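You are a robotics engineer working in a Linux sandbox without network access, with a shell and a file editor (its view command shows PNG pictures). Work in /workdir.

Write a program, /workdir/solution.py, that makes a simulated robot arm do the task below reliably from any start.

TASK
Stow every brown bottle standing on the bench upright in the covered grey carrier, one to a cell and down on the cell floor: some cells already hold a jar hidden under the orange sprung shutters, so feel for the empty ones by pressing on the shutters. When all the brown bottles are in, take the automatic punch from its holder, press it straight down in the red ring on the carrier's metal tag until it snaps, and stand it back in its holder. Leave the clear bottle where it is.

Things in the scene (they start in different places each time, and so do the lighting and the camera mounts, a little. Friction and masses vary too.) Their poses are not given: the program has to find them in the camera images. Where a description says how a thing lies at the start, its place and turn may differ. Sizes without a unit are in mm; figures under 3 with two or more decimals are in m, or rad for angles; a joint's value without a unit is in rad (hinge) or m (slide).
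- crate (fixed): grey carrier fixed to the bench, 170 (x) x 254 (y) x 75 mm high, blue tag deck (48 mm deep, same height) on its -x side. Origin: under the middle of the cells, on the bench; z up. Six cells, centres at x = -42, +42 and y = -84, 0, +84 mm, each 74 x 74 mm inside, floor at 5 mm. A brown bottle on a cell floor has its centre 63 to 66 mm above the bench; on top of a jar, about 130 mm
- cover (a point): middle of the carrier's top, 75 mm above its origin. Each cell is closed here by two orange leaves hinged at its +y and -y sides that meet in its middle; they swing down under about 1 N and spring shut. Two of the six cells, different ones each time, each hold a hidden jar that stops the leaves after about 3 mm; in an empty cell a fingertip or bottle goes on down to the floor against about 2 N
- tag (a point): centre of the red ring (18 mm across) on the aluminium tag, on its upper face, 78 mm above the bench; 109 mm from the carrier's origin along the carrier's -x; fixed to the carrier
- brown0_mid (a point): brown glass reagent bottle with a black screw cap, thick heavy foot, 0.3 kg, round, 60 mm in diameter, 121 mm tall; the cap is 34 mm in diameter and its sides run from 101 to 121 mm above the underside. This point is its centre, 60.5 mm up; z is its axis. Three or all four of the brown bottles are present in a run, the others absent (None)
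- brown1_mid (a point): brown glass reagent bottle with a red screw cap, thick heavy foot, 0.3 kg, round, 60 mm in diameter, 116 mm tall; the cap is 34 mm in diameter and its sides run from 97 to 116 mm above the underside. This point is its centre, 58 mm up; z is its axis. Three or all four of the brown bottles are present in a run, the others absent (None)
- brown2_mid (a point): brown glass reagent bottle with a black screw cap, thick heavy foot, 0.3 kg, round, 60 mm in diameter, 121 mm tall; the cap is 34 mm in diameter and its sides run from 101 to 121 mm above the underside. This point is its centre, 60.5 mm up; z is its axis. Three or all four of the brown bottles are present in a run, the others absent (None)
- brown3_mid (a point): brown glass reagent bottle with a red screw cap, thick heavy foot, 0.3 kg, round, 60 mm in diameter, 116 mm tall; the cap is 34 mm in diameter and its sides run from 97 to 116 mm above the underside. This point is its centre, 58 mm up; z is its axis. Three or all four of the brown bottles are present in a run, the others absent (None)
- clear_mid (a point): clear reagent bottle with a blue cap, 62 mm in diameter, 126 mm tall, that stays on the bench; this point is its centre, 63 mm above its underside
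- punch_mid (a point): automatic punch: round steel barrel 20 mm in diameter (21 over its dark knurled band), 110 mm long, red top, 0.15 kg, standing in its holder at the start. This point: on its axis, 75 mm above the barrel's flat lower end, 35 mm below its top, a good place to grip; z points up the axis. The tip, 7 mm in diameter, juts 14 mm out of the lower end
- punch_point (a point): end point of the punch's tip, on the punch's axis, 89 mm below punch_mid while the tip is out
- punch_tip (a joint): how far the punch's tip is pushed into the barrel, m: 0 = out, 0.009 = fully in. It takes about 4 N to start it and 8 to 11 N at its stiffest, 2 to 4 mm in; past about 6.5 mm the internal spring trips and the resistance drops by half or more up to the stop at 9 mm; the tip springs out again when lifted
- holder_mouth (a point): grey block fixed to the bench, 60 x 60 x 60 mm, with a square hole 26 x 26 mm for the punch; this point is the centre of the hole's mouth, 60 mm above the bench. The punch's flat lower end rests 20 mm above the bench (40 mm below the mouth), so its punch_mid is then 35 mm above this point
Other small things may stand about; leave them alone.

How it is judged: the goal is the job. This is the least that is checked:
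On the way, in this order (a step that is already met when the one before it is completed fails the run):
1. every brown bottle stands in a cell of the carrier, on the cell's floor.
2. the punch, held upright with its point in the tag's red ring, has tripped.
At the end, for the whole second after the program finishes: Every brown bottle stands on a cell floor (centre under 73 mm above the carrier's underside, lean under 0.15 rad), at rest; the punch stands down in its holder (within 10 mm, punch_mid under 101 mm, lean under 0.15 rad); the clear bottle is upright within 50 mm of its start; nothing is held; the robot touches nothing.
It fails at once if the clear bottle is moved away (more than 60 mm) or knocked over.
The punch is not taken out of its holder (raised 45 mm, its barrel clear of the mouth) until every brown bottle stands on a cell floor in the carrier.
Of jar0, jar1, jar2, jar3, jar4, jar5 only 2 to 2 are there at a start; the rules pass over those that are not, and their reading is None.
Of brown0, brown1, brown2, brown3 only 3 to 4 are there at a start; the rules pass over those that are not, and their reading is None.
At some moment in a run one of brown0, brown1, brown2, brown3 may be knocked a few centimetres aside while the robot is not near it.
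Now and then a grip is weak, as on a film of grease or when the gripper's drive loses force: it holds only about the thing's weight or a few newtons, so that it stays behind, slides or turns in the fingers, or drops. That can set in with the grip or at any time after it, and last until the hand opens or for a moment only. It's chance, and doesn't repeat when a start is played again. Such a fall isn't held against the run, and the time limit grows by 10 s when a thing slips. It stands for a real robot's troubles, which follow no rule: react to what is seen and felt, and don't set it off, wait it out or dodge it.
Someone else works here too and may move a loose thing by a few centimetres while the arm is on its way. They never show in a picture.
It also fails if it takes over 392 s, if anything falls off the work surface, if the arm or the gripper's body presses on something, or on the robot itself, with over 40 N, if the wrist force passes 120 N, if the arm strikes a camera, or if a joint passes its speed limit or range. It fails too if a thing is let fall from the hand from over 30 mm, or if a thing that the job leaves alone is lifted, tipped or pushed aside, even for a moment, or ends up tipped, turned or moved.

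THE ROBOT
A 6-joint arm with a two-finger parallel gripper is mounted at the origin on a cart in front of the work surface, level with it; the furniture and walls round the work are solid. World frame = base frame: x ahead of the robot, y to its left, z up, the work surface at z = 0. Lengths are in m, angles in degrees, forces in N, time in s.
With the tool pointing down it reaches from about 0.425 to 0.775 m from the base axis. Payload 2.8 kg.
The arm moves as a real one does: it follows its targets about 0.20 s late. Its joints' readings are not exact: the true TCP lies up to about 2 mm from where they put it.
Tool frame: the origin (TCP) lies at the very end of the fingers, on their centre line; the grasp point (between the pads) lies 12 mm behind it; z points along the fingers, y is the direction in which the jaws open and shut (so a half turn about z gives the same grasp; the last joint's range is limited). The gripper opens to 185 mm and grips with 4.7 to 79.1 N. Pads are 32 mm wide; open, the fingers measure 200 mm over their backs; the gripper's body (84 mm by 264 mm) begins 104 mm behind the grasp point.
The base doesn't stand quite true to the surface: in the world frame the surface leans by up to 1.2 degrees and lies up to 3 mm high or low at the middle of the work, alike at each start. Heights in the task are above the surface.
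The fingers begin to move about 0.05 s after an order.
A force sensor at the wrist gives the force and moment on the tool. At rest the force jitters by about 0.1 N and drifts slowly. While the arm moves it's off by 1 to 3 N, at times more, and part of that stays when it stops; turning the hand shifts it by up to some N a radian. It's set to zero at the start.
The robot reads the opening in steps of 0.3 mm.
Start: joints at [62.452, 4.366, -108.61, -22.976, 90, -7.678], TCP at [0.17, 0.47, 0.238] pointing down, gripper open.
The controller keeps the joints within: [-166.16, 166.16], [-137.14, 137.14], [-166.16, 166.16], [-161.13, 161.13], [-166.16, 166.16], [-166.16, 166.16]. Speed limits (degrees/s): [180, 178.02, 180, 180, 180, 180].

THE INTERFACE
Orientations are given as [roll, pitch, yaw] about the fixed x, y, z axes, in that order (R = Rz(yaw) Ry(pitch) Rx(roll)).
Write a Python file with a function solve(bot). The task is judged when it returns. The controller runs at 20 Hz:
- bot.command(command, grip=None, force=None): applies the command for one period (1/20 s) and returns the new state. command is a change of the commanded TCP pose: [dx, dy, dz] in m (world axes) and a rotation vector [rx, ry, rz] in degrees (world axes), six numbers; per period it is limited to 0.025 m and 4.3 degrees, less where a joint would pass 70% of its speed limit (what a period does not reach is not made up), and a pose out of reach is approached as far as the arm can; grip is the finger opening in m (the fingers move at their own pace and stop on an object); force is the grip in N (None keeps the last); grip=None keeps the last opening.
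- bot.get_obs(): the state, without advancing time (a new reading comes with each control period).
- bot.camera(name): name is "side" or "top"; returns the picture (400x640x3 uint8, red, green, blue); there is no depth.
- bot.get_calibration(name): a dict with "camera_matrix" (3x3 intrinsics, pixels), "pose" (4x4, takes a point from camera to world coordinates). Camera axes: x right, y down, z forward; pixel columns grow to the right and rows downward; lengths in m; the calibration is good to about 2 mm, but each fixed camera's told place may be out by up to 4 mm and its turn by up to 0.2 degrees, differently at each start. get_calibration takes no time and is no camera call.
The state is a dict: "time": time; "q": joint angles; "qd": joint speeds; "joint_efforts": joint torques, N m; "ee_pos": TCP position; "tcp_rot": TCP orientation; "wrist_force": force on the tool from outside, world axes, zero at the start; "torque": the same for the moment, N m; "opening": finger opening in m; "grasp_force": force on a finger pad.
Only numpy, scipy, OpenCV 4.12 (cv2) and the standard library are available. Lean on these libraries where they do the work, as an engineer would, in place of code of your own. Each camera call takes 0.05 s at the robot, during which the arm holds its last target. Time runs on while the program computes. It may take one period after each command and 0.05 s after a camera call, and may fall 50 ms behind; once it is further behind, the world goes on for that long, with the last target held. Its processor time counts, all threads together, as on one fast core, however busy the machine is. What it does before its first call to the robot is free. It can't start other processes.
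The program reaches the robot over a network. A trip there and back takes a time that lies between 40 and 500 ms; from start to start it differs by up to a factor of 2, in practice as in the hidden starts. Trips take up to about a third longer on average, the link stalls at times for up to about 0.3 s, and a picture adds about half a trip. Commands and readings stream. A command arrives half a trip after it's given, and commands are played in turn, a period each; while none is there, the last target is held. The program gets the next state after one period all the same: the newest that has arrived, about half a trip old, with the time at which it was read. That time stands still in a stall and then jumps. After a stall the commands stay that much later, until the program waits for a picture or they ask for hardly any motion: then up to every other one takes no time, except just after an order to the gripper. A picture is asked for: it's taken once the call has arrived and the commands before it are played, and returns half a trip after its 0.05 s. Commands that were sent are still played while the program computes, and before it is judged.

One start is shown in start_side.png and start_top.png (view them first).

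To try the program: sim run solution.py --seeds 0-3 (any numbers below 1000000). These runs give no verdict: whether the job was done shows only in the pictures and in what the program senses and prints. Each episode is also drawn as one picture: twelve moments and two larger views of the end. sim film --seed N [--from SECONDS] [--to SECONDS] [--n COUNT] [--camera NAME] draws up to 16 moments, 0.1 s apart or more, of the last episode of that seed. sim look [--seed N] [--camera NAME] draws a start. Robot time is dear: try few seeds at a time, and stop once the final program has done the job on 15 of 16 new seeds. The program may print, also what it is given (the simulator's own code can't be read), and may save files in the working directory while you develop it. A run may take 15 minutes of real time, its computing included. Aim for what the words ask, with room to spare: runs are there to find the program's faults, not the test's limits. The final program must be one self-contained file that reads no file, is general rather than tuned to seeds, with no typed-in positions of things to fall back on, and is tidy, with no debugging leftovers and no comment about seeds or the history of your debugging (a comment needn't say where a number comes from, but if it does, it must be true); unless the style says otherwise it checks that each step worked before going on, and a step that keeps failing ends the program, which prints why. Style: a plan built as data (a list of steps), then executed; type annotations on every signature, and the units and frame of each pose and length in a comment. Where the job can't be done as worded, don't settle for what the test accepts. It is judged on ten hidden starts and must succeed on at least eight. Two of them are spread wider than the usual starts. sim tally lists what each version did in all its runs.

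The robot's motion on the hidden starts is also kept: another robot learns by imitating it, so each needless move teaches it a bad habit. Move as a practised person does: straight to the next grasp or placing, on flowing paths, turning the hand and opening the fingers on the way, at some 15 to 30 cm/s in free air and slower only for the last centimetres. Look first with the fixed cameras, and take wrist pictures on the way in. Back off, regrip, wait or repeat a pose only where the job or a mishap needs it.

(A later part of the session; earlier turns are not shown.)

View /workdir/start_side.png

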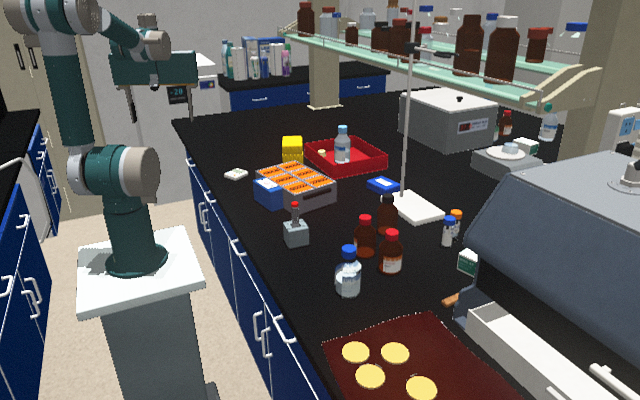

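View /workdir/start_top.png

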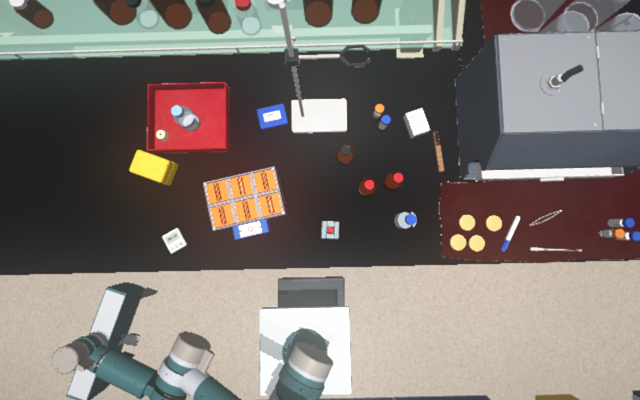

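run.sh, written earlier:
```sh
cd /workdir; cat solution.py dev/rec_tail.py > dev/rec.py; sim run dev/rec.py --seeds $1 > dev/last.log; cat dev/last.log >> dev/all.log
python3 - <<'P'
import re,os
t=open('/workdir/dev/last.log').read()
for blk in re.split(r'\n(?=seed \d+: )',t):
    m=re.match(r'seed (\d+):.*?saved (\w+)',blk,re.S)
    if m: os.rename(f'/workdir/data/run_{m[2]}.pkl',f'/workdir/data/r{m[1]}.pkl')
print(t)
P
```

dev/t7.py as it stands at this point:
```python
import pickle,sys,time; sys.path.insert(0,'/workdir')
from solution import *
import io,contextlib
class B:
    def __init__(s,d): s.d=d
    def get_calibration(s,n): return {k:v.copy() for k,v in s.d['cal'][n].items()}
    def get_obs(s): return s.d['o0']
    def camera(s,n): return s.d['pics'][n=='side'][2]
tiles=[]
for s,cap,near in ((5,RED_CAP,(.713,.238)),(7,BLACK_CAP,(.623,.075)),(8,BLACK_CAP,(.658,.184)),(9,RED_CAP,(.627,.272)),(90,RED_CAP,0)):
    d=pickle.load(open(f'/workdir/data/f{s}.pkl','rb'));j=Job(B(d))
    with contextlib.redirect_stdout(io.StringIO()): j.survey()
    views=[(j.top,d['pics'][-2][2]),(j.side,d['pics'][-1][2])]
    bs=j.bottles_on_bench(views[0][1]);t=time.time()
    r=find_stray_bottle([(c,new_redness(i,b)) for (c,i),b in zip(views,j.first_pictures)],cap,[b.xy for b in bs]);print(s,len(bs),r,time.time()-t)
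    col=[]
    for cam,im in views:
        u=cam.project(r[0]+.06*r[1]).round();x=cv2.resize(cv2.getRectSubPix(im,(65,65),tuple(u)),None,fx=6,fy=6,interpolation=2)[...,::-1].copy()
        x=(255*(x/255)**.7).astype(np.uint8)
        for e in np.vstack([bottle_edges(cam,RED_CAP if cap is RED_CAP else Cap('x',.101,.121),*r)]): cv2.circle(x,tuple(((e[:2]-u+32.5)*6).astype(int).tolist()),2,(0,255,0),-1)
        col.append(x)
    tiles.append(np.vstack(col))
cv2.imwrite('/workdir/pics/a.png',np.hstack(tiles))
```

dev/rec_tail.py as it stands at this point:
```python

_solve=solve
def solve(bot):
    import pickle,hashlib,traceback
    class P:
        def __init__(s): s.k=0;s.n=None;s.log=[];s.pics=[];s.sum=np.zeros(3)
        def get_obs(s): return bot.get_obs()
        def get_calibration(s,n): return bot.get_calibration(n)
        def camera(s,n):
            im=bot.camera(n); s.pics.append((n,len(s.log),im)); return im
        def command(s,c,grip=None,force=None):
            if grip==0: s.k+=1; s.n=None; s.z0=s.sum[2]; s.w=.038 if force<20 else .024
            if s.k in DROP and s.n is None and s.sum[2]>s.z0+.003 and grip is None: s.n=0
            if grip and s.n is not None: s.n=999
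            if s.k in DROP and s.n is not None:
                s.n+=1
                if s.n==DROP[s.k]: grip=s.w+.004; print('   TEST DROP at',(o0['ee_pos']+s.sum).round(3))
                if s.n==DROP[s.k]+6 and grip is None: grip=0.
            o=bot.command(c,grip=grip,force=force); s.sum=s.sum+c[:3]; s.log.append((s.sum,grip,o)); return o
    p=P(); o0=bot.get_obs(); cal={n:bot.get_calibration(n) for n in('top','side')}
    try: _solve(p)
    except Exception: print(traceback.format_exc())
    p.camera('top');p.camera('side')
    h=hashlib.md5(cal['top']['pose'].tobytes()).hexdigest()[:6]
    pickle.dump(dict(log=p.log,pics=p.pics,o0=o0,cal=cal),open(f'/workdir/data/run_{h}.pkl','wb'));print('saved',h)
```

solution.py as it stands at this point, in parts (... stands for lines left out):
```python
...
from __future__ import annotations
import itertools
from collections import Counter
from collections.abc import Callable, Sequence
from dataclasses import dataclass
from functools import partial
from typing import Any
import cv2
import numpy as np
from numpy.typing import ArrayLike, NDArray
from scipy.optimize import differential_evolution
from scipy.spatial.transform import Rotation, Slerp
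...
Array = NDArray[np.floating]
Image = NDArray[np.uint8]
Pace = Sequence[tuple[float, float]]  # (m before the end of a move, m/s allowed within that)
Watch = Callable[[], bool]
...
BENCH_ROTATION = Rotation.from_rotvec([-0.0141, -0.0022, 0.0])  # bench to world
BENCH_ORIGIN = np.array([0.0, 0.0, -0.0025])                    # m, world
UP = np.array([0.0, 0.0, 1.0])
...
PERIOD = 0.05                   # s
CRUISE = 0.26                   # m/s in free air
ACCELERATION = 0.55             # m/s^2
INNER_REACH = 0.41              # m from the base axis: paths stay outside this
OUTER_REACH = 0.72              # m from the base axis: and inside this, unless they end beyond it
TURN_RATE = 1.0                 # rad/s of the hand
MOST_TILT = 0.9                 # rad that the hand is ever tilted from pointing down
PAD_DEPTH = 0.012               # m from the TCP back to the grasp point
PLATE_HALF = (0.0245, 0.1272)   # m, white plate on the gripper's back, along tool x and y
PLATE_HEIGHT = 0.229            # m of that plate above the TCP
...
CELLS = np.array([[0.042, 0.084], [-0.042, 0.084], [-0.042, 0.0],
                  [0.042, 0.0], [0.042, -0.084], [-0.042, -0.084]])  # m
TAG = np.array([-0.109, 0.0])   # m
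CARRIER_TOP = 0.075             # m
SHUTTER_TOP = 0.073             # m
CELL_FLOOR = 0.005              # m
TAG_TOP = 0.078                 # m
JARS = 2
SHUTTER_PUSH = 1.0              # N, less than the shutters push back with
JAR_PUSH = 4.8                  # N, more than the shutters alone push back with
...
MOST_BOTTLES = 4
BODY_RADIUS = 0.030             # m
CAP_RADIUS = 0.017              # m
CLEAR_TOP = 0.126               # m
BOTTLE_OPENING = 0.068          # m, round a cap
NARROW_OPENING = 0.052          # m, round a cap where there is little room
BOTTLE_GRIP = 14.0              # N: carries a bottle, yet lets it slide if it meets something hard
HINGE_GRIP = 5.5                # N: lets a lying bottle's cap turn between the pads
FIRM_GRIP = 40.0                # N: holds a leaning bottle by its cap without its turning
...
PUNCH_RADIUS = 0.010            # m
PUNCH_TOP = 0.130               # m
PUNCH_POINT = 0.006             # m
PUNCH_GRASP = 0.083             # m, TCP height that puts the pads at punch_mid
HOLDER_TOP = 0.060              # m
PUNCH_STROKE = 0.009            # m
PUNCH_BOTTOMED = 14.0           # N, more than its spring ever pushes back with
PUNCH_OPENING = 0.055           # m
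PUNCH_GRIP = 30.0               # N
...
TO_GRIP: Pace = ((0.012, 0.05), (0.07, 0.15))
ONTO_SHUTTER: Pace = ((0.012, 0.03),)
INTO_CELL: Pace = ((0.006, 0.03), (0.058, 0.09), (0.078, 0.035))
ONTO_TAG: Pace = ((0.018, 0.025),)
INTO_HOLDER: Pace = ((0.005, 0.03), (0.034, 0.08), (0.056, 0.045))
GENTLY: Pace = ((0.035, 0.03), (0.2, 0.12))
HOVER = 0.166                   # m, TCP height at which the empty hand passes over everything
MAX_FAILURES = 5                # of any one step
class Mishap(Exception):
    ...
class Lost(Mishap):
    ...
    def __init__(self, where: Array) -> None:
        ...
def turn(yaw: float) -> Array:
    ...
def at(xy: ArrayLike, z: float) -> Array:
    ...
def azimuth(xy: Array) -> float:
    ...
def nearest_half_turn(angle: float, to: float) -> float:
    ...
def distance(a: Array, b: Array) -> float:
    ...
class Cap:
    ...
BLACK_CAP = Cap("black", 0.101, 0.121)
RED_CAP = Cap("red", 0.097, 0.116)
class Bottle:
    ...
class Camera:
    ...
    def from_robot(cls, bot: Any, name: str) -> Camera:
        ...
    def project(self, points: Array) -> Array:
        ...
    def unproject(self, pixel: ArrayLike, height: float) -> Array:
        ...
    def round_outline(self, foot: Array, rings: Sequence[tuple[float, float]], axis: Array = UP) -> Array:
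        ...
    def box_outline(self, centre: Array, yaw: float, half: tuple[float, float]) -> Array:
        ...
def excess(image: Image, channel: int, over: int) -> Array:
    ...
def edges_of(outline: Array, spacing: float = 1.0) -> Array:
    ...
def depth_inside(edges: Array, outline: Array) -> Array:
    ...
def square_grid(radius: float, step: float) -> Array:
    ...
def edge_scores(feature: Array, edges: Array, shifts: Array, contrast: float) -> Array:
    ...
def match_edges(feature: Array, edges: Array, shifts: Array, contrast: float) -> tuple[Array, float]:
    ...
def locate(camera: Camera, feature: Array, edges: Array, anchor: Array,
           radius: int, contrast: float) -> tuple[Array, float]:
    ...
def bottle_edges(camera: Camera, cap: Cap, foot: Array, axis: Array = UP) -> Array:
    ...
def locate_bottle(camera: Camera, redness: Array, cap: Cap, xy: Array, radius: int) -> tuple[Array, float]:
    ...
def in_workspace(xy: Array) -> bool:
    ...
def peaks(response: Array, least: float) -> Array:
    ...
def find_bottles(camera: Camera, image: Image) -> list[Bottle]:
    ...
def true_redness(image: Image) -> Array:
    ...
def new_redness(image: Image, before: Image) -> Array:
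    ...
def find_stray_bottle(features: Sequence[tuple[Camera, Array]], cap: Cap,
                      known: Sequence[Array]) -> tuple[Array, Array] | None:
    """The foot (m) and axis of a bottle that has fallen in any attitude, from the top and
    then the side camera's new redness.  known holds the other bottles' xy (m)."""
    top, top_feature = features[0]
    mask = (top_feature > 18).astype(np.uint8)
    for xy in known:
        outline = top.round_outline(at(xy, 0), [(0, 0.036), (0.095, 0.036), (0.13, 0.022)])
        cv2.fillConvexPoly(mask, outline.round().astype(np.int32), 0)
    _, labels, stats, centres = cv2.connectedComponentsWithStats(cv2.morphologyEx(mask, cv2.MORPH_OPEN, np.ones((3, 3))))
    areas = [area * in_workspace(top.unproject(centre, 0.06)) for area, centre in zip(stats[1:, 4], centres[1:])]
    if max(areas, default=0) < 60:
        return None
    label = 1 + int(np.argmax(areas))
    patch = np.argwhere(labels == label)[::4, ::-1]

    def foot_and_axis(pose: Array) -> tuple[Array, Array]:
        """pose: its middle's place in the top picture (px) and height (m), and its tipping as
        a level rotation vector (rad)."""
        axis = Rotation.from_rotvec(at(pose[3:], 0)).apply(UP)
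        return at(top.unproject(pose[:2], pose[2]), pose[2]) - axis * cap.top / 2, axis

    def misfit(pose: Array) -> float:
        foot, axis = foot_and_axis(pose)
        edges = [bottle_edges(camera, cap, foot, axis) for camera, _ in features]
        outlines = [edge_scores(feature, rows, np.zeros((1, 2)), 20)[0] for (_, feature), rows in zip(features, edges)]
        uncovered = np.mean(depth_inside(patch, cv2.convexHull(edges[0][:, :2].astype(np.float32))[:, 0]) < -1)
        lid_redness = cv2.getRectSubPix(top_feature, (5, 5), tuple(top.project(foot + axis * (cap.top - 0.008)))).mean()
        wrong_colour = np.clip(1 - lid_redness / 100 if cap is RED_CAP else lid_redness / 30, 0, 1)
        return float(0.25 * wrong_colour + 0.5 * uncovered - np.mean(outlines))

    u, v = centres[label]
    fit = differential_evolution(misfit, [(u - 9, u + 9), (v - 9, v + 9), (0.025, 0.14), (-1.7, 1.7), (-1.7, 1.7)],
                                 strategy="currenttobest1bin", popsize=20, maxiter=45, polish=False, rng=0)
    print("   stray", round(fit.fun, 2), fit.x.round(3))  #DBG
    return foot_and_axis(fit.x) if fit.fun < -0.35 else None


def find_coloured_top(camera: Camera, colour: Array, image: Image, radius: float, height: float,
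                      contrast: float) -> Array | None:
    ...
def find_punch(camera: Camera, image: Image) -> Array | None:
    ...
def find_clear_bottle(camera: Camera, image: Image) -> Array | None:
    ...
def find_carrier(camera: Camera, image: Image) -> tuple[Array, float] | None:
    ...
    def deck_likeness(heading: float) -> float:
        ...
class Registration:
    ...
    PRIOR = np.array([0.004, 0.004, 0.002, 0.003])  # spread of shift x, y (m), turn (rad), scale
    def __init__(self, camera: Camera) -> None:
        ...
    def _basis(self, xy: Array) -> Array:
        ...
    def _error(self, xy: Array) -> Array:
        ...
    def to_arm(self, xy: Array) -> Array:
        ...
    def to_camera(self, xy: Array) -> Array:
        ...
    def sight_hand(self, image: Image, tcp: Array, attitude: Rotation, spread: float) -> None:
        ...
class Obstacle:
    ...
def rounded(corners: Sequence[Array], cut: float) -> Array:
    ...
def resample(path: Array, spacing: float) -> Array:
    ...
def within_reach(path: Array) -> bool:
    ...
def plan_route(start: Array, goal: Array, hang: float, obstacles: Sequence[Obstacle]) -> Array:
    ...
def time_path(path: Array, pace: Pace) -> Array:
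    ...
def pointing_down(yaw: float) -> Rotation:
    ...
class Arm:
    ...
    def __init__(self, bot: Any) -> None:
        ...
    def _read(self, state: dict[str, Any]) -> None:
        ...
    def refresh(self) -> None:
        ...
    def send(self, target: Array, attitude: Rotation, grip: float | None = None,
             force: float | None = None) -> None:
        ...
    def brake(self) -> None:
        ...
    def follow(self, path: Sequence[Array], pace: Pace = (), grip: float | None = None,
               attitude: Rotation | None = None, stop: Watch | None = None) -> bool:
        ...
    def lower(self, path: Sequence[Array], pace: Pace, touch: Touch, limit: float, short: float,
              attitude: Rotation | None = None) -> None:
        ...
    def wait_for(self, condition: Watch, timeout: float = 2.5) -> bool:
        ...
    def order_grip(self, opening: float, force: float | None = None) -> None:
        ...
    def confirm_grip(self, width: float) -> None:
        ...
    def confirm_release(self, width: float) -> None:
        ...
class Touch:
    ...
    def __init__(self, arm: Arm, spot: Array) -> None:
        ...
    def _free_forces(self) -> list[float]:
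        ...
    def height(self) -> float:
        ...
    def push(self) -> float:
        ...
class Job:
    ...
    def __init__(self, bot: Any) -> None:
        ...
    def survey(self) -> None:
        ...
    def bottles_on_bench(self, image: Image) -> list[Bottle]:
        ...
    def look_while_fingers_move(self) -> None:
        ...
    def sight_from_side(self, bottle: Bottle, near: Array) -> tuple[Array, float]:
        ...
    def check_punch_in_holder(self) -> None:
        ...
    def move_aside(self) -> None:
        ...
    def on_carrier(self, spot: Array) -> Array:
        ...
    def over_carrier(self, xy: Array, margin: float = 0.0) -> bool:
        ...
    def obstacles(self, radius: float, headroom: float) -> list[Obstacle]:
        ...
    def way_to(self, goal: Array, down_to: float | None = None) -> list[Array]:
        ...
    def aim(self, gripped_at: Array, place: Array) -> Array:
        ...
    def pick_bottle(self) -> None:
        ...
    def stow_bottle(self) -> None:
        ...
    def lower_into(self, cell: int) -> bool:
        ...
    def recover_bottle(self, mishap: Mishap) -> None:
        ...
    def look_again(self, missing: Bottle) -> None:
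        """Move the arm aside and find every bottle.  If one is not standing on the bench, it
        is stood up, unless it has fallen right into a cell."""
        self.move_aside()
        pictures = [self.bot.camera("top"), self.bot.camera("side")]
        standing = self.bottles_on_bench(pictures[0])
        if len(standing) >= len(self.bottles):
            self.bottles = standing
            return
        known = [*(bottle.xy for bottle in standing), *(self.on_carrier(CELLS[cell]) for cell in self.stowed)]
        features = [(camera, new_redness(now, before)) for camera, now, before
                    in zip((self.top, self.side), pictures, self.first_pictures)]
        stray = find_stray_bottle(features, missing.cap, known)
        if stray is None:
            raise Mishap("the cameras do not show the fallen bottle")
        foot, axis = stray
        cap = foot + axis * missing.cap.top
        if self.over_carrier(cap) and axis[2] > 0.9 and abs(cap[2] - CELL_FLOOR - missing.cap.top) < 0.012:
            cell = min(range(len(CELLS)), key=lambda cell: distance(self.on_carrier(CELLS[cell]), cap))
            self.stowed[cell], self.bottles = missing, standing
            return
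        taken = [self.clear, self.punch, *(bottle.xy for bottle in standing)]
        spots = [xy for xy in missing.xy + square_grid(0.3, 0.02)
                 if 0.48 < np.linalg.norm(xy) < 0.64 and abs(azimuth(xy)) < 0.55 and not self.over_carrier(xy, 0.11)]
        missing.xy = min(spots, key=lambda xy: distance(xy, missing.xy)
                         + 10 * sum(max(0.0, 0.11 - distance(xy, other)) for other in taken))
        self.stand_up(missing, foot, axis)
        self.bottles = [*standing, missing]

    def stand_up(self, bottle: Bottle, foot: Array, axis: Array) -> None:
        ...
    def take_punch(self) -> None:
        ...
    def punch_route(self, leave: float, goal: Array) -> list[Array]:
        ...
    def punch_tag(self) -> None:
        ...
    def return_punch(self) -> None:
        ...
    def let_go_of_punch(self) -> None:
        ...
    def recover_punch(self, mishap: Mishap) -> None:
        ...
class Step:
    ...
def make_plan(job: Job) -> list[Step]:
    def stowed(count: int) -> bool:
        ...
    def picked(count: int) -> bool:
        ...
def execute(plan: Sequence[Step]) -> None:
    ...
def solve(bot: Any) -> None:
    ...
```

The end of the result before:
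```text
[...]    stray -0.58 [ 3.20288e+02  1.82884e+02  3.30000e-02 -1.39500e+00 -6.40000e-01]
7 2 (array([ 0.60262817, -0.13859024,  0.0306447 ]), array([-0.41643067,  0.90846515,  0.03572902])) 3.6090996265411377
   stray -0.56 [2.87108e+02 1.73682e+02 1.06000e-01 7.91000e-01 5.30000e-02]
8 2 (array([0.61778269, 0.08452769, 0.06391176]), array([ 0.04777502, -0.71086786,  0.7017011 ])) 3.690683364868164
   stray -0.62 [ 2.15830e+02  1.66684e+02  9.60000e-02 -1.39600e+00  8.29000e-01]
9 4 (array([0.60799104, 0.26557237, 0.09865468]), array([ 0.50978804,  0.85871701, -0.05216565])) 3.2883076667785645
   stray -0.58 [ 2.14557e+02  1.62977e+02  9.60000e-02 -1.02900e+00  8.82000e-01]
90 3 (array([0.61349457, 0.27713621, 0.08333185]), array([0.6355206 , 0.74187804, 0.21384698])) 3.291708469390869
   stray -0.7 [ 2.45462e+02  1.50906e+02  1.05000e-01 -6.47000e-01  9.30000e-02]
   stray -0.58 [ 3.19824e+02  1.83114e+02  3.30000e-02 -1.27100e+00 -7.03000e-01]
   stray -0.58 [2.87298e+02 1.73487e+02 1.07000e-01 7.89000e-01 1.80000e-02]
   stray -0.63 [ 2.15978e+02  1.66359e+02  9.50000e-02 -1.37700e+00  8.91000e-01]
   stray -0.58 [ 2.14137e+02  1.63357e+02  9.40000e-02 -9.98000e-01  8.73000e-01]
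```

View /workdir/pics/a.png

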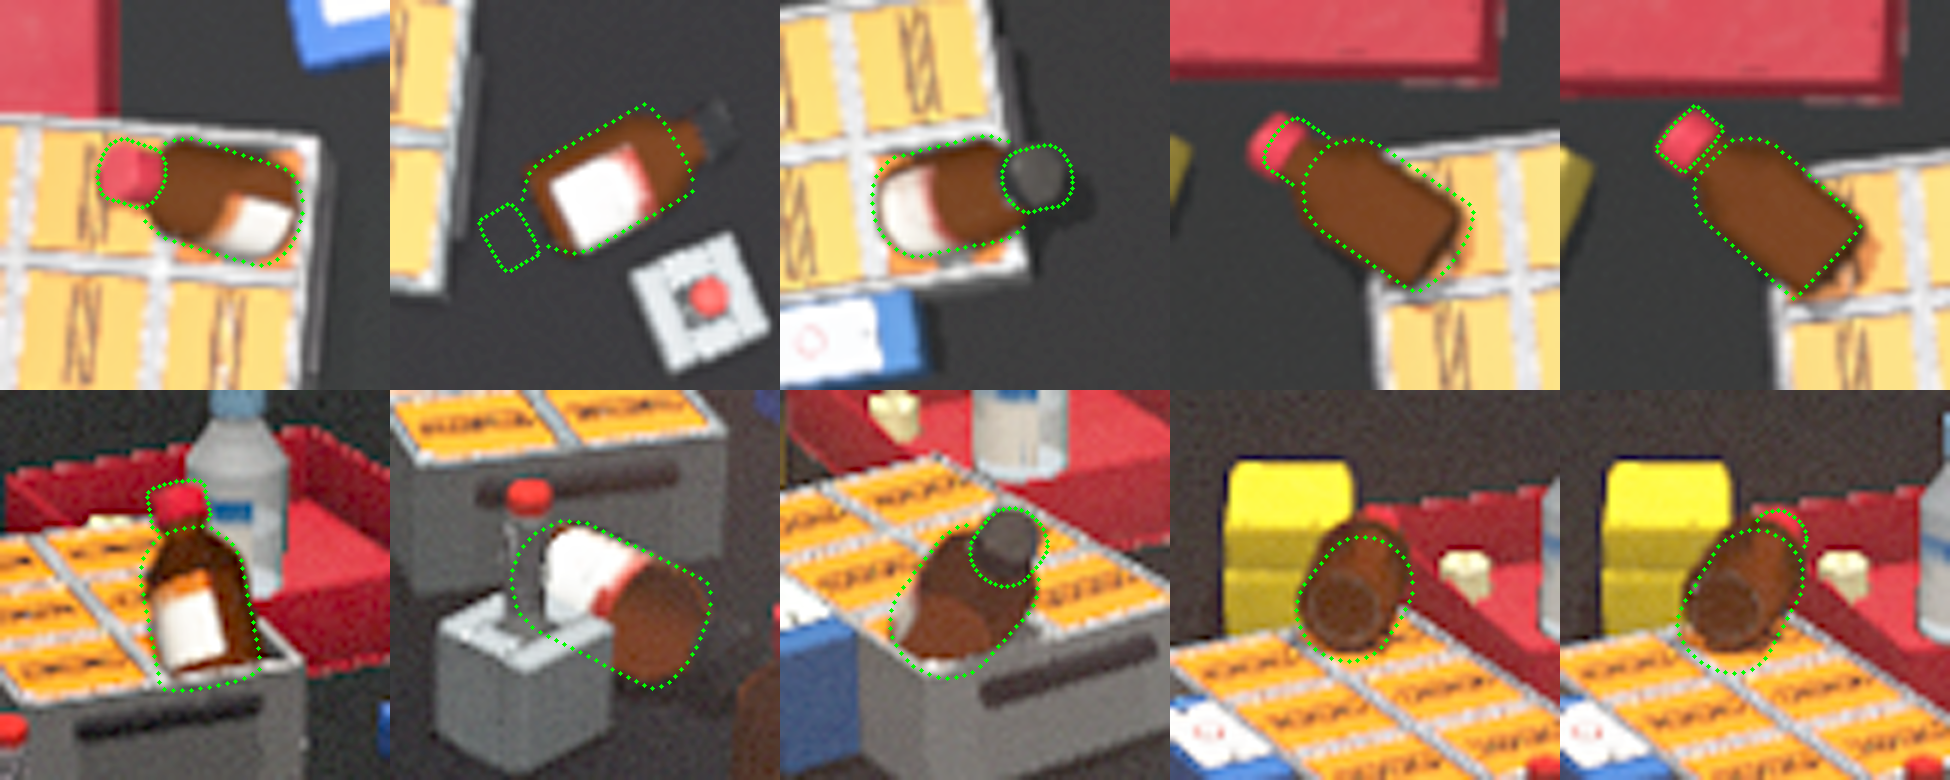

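```bash
cd /workdir; python3 - <<'E'
exec(open('/workdir/dev/ed.py').read())
between("    fit = differential_evolution","    print(\"   stray",'''    fits = [differential_evolution(misfit, [(u - 9, u + 9), (v - 9, v + 9), (0.025, 0.14), *quadrant],
                                   strategy="currenttobest1bin", popsize=9, maxiter=50, tol=0.003, polish=False, rng=0)
            for quadrant in itertools.product([(-1.7, 0.2), (-0.2, 1.7)], repeat=2)]
    fit = min(fits, key=lambda fit: fit.fun)
''')
rep('''        standing = self.bottles_on_bench(pictures[0])
''','''        side_redness = excess(pictures[1], 0, 1)
        standing = [bottle for bottle in self.bottles_on_bench(pictures[0])
                    if locate_bottle(self.side, side_redness, bottle.cap, bottle.xy, 1)[1] > 0.33]
''')
save()
s=open('/workdir/dev/t7.py').read()
s=s.replace("bs=j.bottles_on_bench(views[0][1]);","bs=j.bottles_on_bench(views[0][1]);sc=[locate_bottle(j.side,excess(views[1][1],0,1),b.cap,b.xy,1)[1] for b in bs];print(np.round(sc,2));bs=[b for b,x in zip(bs,sc) if x>.33];")
open('/workdir/dev/t7.py','w').write(s)
E
python3 dev/t7.py
```

View /workdir/pics/a.png

```text
[0.84 0.6  0.42]
   stray -0.7 [ 2.45561e+02  1.50959e+02  1.05000e-01 -6.46000e-01  8.90000e-02]
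5 3 (array([0.69354543, 0.15540366, 0.05876809]), array([0.08289905, 0.60144153, 0.7946042 ])) 6.510876178741455
[0.75 0.83]
   stray -0.67 [3.28681e+02 1.78457e+02 2.90000e-02 1.46700e+00 6.95000e-01]
7 2 (array([ 0.56704886, -0.05877304,  0.03248614]), array([ 0.42755882, -0.90243708, -0.05292225])) 7.09644341468811
[0.76 0.73]
   stray -0.58 [2.86927e+02 1.73924e+02 1.07000e-01 7.93000e-01 4.70000e-02]
8 2 (array([0.61714002, 0.0851401 , 0.06507808]), array([ 0.0422158 , -0.71193981,  0.70097042])) 7.553689241409302
[0.82 0.71 0.76 0.28]
   stray -0.64 [ 2.15074e+02  1.66643e+02  9.20000e-02 -1.47100e+00  8.24000e-01]
9 3 (array([0.61011583, 0.26874408, 0.09875589]), array([ 0.4855011 ,  0.86663282, -0.11504884])) 6.9132161140441895
[0.81 0.71 0.77]
   stray -0.59 [ 2.14231e+02  1.63255e+02  9.40000e-02 -9.95000e-01  8.72000e-01]
90 3 (array([0.61258562, 0.27942007, 0.07999094]), array([0.63914211, 0.72906732, 0.24486364])) 7.024299621582031
```

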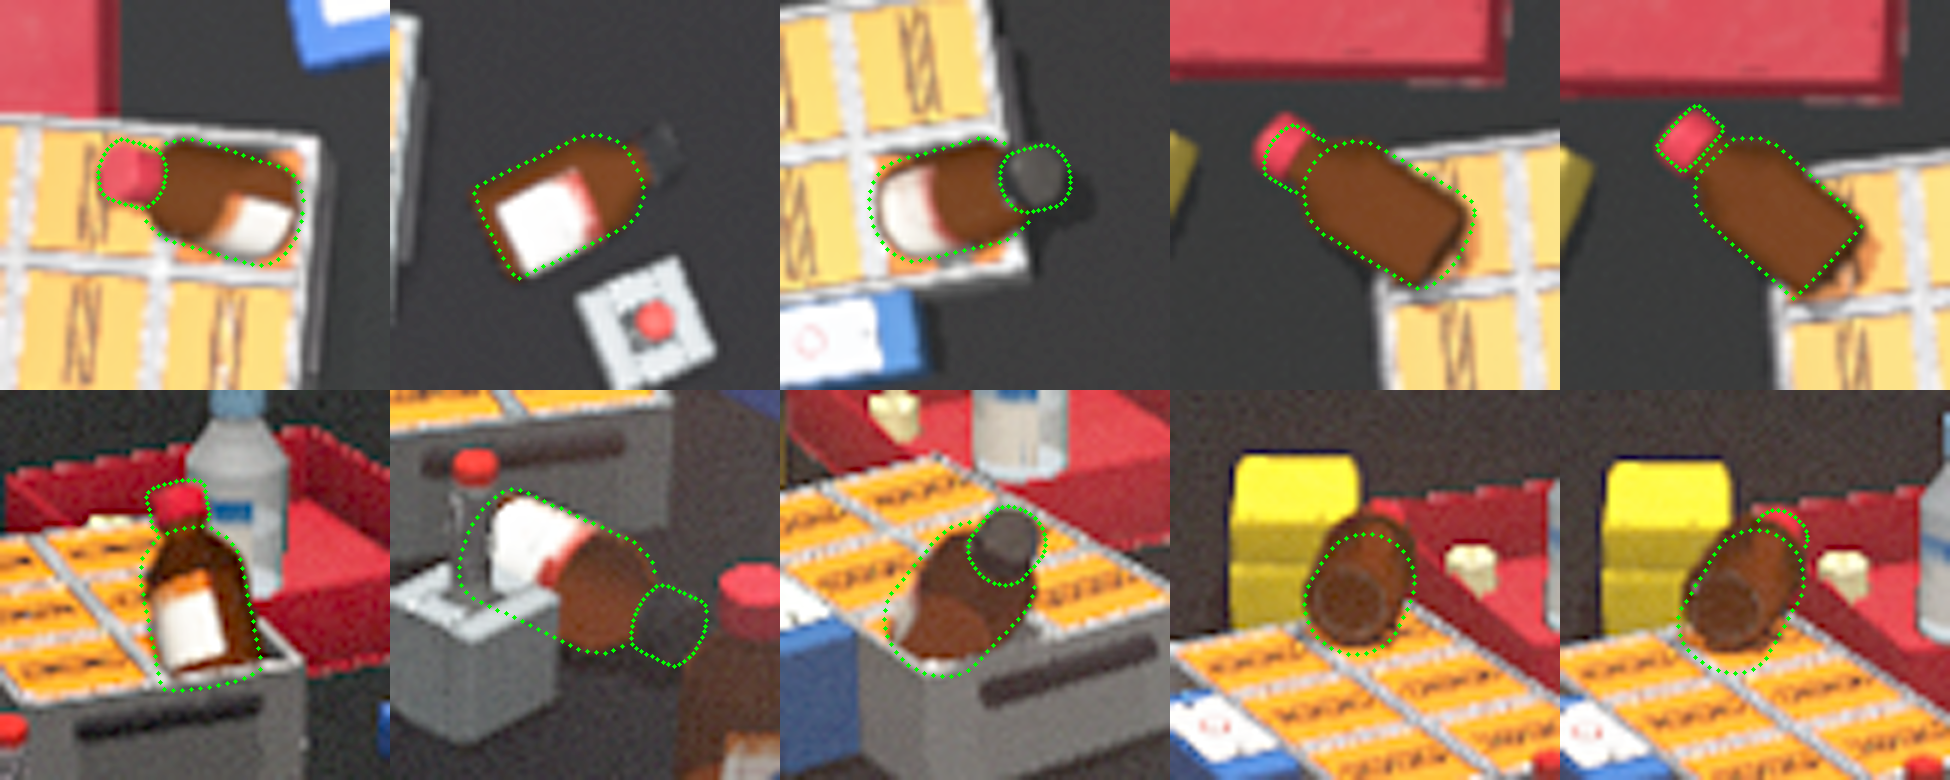

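```bash
cd /workdir; python3 - <<'E'
s=open('dev/rec_tail.py').read()
s=s.replace("            o=bot.command(c,grip=grip,force=force);","""            if DROP.get(s.k)==-1 and grip==0: force=4.7; print('   TEST WEAK')
            o=bot.command(c,grip=grip,force=force);""")
s=s.replace("if s.n==DROP[s.k]+6 and","if DROP[s.k]>0 and s.n==DROP[s.k]+6 and")
open('dev/rec_tail.py','w').write(s)
E
for p in "9 1:42" "103 1:80,4:1" "107 1:40" "113 4:-1"; do bash dev/run.sh $p | grep -v "hand \|drawn\|saved\|1 run"; done
```

```text
seed 9: ran (90.01 s, 7.74 s of it while the program computed)
  peaks (forces smoothed over 0.04 s; joint_speed as a share of its limit): {'wrist_N': 39.46, 'joint_speed': 0.38}; upsets: ['brown0 was moved 22 mm at 5.1 s', 'brown3 knocked at 43.3 s']
  printed:
    carrier [0.598 0.188] 7 punch [ 0.597 -0.032] clear [ 0.689 -0.158] [('red', [0.648, -0.316]), ('red', [0.536, -0.159]), ('black', [0.507, -0.307]), ('black', [0.398, -0.254])]
       t 3.9 side red [ 0.536 -0.159] [0.6 2. ] 0.84
       TEST DROP at [0.61  0.252 0.217]
    Could not stow bottle 1: it slipped out of the fingers near [0.627 0.272 0.188].
       stray -0.58 [ 2.14005e+02  1.62131e+02  9.40000e-02 -8.99000e-01  8.49000e-01]
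       t 33.5 set down 8.2 push 18.6
       t 37.5 side red [ 0.536 -0.159] [ -1.7 -23.2] 0.69
       probe z 73.0 push 11.2
       t 43.0 jar in cell 0
       probe z 69.9 push 2.3
       t 46.2 cell 1 floor z 6.7 push -0.3
       top: moved [ 0.648 -0.316] [ 0.593 -0.272]
       t 49.6 side red [ 0.593 -0.272] [-1.1 -0.6] 0.83
       probe z 69.3 push 2.3
       t 56.2 cell 2 floor z 6.9 push 0.2
       t 59.4 side black [ 0.398 -0.254] [ 1.3 -0.9] 0.77
       probe z 69.4 push 2.1
       t 66.6 cell 3 floor z 6.3 push 0.2
       t 70.0 side black [ 0.488 -0.318] [-0.8 -1. ] 0.72
       UNMATCHED [array([ 0.47493886, -0.28911296])]
       probe z 69.3 push 2.8
       t 76.7 cell 4 floor z 6.4 push 0.4
       t 83.1 pressed z 68.3 push 15.2
       t 86.4 holder z 7.3 push -0.1
       punch seen 0.85
    The bottles are stowed, the tag is punched and the punch is back in its holder.

seed 103: ran (63.61 s, 0.93 s of it while the program computed)
  peaks (forces smoothed over 0.04 s; joint_speed as a share of its limit): {'wrist_N': 23.94, 'joint_speed': 0.23}; upsets: ['brown0 was moved 18 mm at 3.7 s', 'brown2 knocked at 25.0 s']
  printed:
    carrier [0.508 0.19 ] 9 punch [ 0.545 -0.017] clear [ 0.623 -0.356] [('red', [0.714, -0.021]), ('red', [0.371, -0.312]), ('black', [0.471, -0.208]), ('black', [0.626, -0.13])]
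       t 3.9 side red [ 0.714 -0.021] [0.9 2. ] 0.67
       top: moved [ 0.626 -0.13 ] [ 0.626 -0.147]
    Could not stow bottle 1: it slipped out of the fingers near [0.712 0.    0.117].
       t 8.1 side red [ 0.714 -0.021] [ 2.5 23.2] 0.72
       probe z 69.5 push 2.8
       t 14.2 cell 0 floor z 6.8 push 0.7
       t 17.2 side black [ 0.626 -0.147] [ 1.  -0.5] 0.63
       probe z 72.9 push 12.8
       t 22.7 jar in cell 1
       probe z 69.2 push 1.5
       t 25.9 cell 2 floor z 5.3 push 0.1
       top: moved [ 0.471 -0.208] [ 0.484 -0.247]
       t 28.8 side black [ 0.484 -0.247] [-0.7 -0.2] 0.65
       TEST DROP at [ 0.484 -0.254  0.107]
    Could not stow bottle 3: it slipped out of the fingers near [ 0.506 -0.228  0.142].
       lost, side [ 0.484 -0.246] 0.62
       t 33.0 side black [ 0.484 -0.246] [-0.2  0. ] 0.66
       probe z 69.9 push 3.1
       t 39.5 cell 3 floor z 6.7 push 0.8
       t 42.7 side red [ 0.371 -0.312] [-0.7 -0.7] 0.82
       probe z 75.3 push 13.2
       t 48.1 jar in cell 4
       t 50.8 cell 5 floor z 7.4 push 21.3
       t 57.0 pressed z 68.3 push 16.9
       t 60.3 holder z 7.3 push -0.5
       punch seen 0.84
    The bottles are stowed, the tag is punched and the punch is back in its holder.

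seed 107: ran (76.83 s, 7.74 s of it while the program computed)
  peaks (forces smoothed over 0.04 s; joint_speed as a share of its limit): {'wrist_N': 22.64, 'joint_speed': 0.36}; upsets: ['brown2 knocked at 54.8 s']
  printed:
    carrier [0.59  0.076] 6 punch [ 0.407 -0.151] clear [ 0.417 -0.366] [('red', [0.584, -0.225]), ('red', [0.519, -0.302]), ('black', [0.642, -0.299])]
       t 4.1 side red [ 0.584 -0.225] [-0.7 -0.7] 0.75
       TEST DROP at [0.621 0.159 0.207]
    Could not stow bottle 1: it slipped out of the fingers near [0.623 0.164 0.179].
       stray -0.67 [ 2.48111e+02  1.74031e+02  1.01000e-01 -6.35000e-01 -1.46000e-01]
       t 31.6 set down 5.3 push 8.4
       t 35.4 side red [ 0.584 -0.205] [1.6 1.2] 0.76
       probe z 69.7 push 2.5
       t 41.9 cell 0 floor z 7.0 push 0.5
       t 45.0 side black [ 0.642 -0.299] [ 0.1 -1. ] 0.76
       probe z 69.2 push 2.0
       t 51.4 cell 1 floor z 6.6 push 0.6
       t 54.4 side red [ 0.519 -0.302] [-0.5  0.7] 0.89
       probe z 73.2 push 9.9
       t 59.3 jar in cell 2
       probe z 72.9 push 14.3
       t 61.1 jar in cell 3
       t 63.8 cell 4 floor z 5.9 push 0.1
       t 70.3 pressed z 68.4 push 16.0
       t 73.4 holder z 7.5 push -0.2
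       punch seen 0.91
    The bottles are stowed, the tag is punched and the punch is back in its holder.

seed 113: ran (57.38 s, 0.8 s of it while the program computed)
  peaks (forces smoothed over 0.04 s; joint_speed as a share of its limit): {'wrist_N': 23.74, 'joint_speed': 0.24}
  printed:
    carrier [0.488 0.261] 3 punch [ 0.463 -0.172] clear [ 0.59  -0.179] [('red', [0.492, -0.287]), ('red', [0.586, -0.372]), ('black', [0.393, -0.44])]
       t 4.3 side red [ 0.492 -0.287] [0.  0.9] 0.78
       probe z 69.2 push 2.7
       t 12.1 cell 0 floor z 6.0 push 0.3
       t 16.1 side red [ 0.586 -0.372] [-0.2  0.6] 0.84
    Could not stow bottle 2: it slipped out of the fingers near [ 0.58  -0.373  0.126].
       t 19.8 side red [ 0.586 -0.372] [-0.6  0.4] 0.83
       probe z 69.6 push 2.7
       t 27.7 cell 1 floor z 6.1 push 0.9
       t 32.0 side black [ 0.393 -0.44 ] [ 0.4 -1. ] 0.73
       TEST WEAK
       probe z 73.0 push 4.8
       t 38.5 jar in cell 2
       probe z 69.1 push 2.1
       t 41.8 cell 3 floor z 5.8 push -0.1
       t 49.8 pressed z 68.3 push 15.2
       t 53.9 holder z 7.5 push -1.1
       punch seen 0.88
    The bottles are stowed, the tag is punched and the punch is back in its holder.
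```

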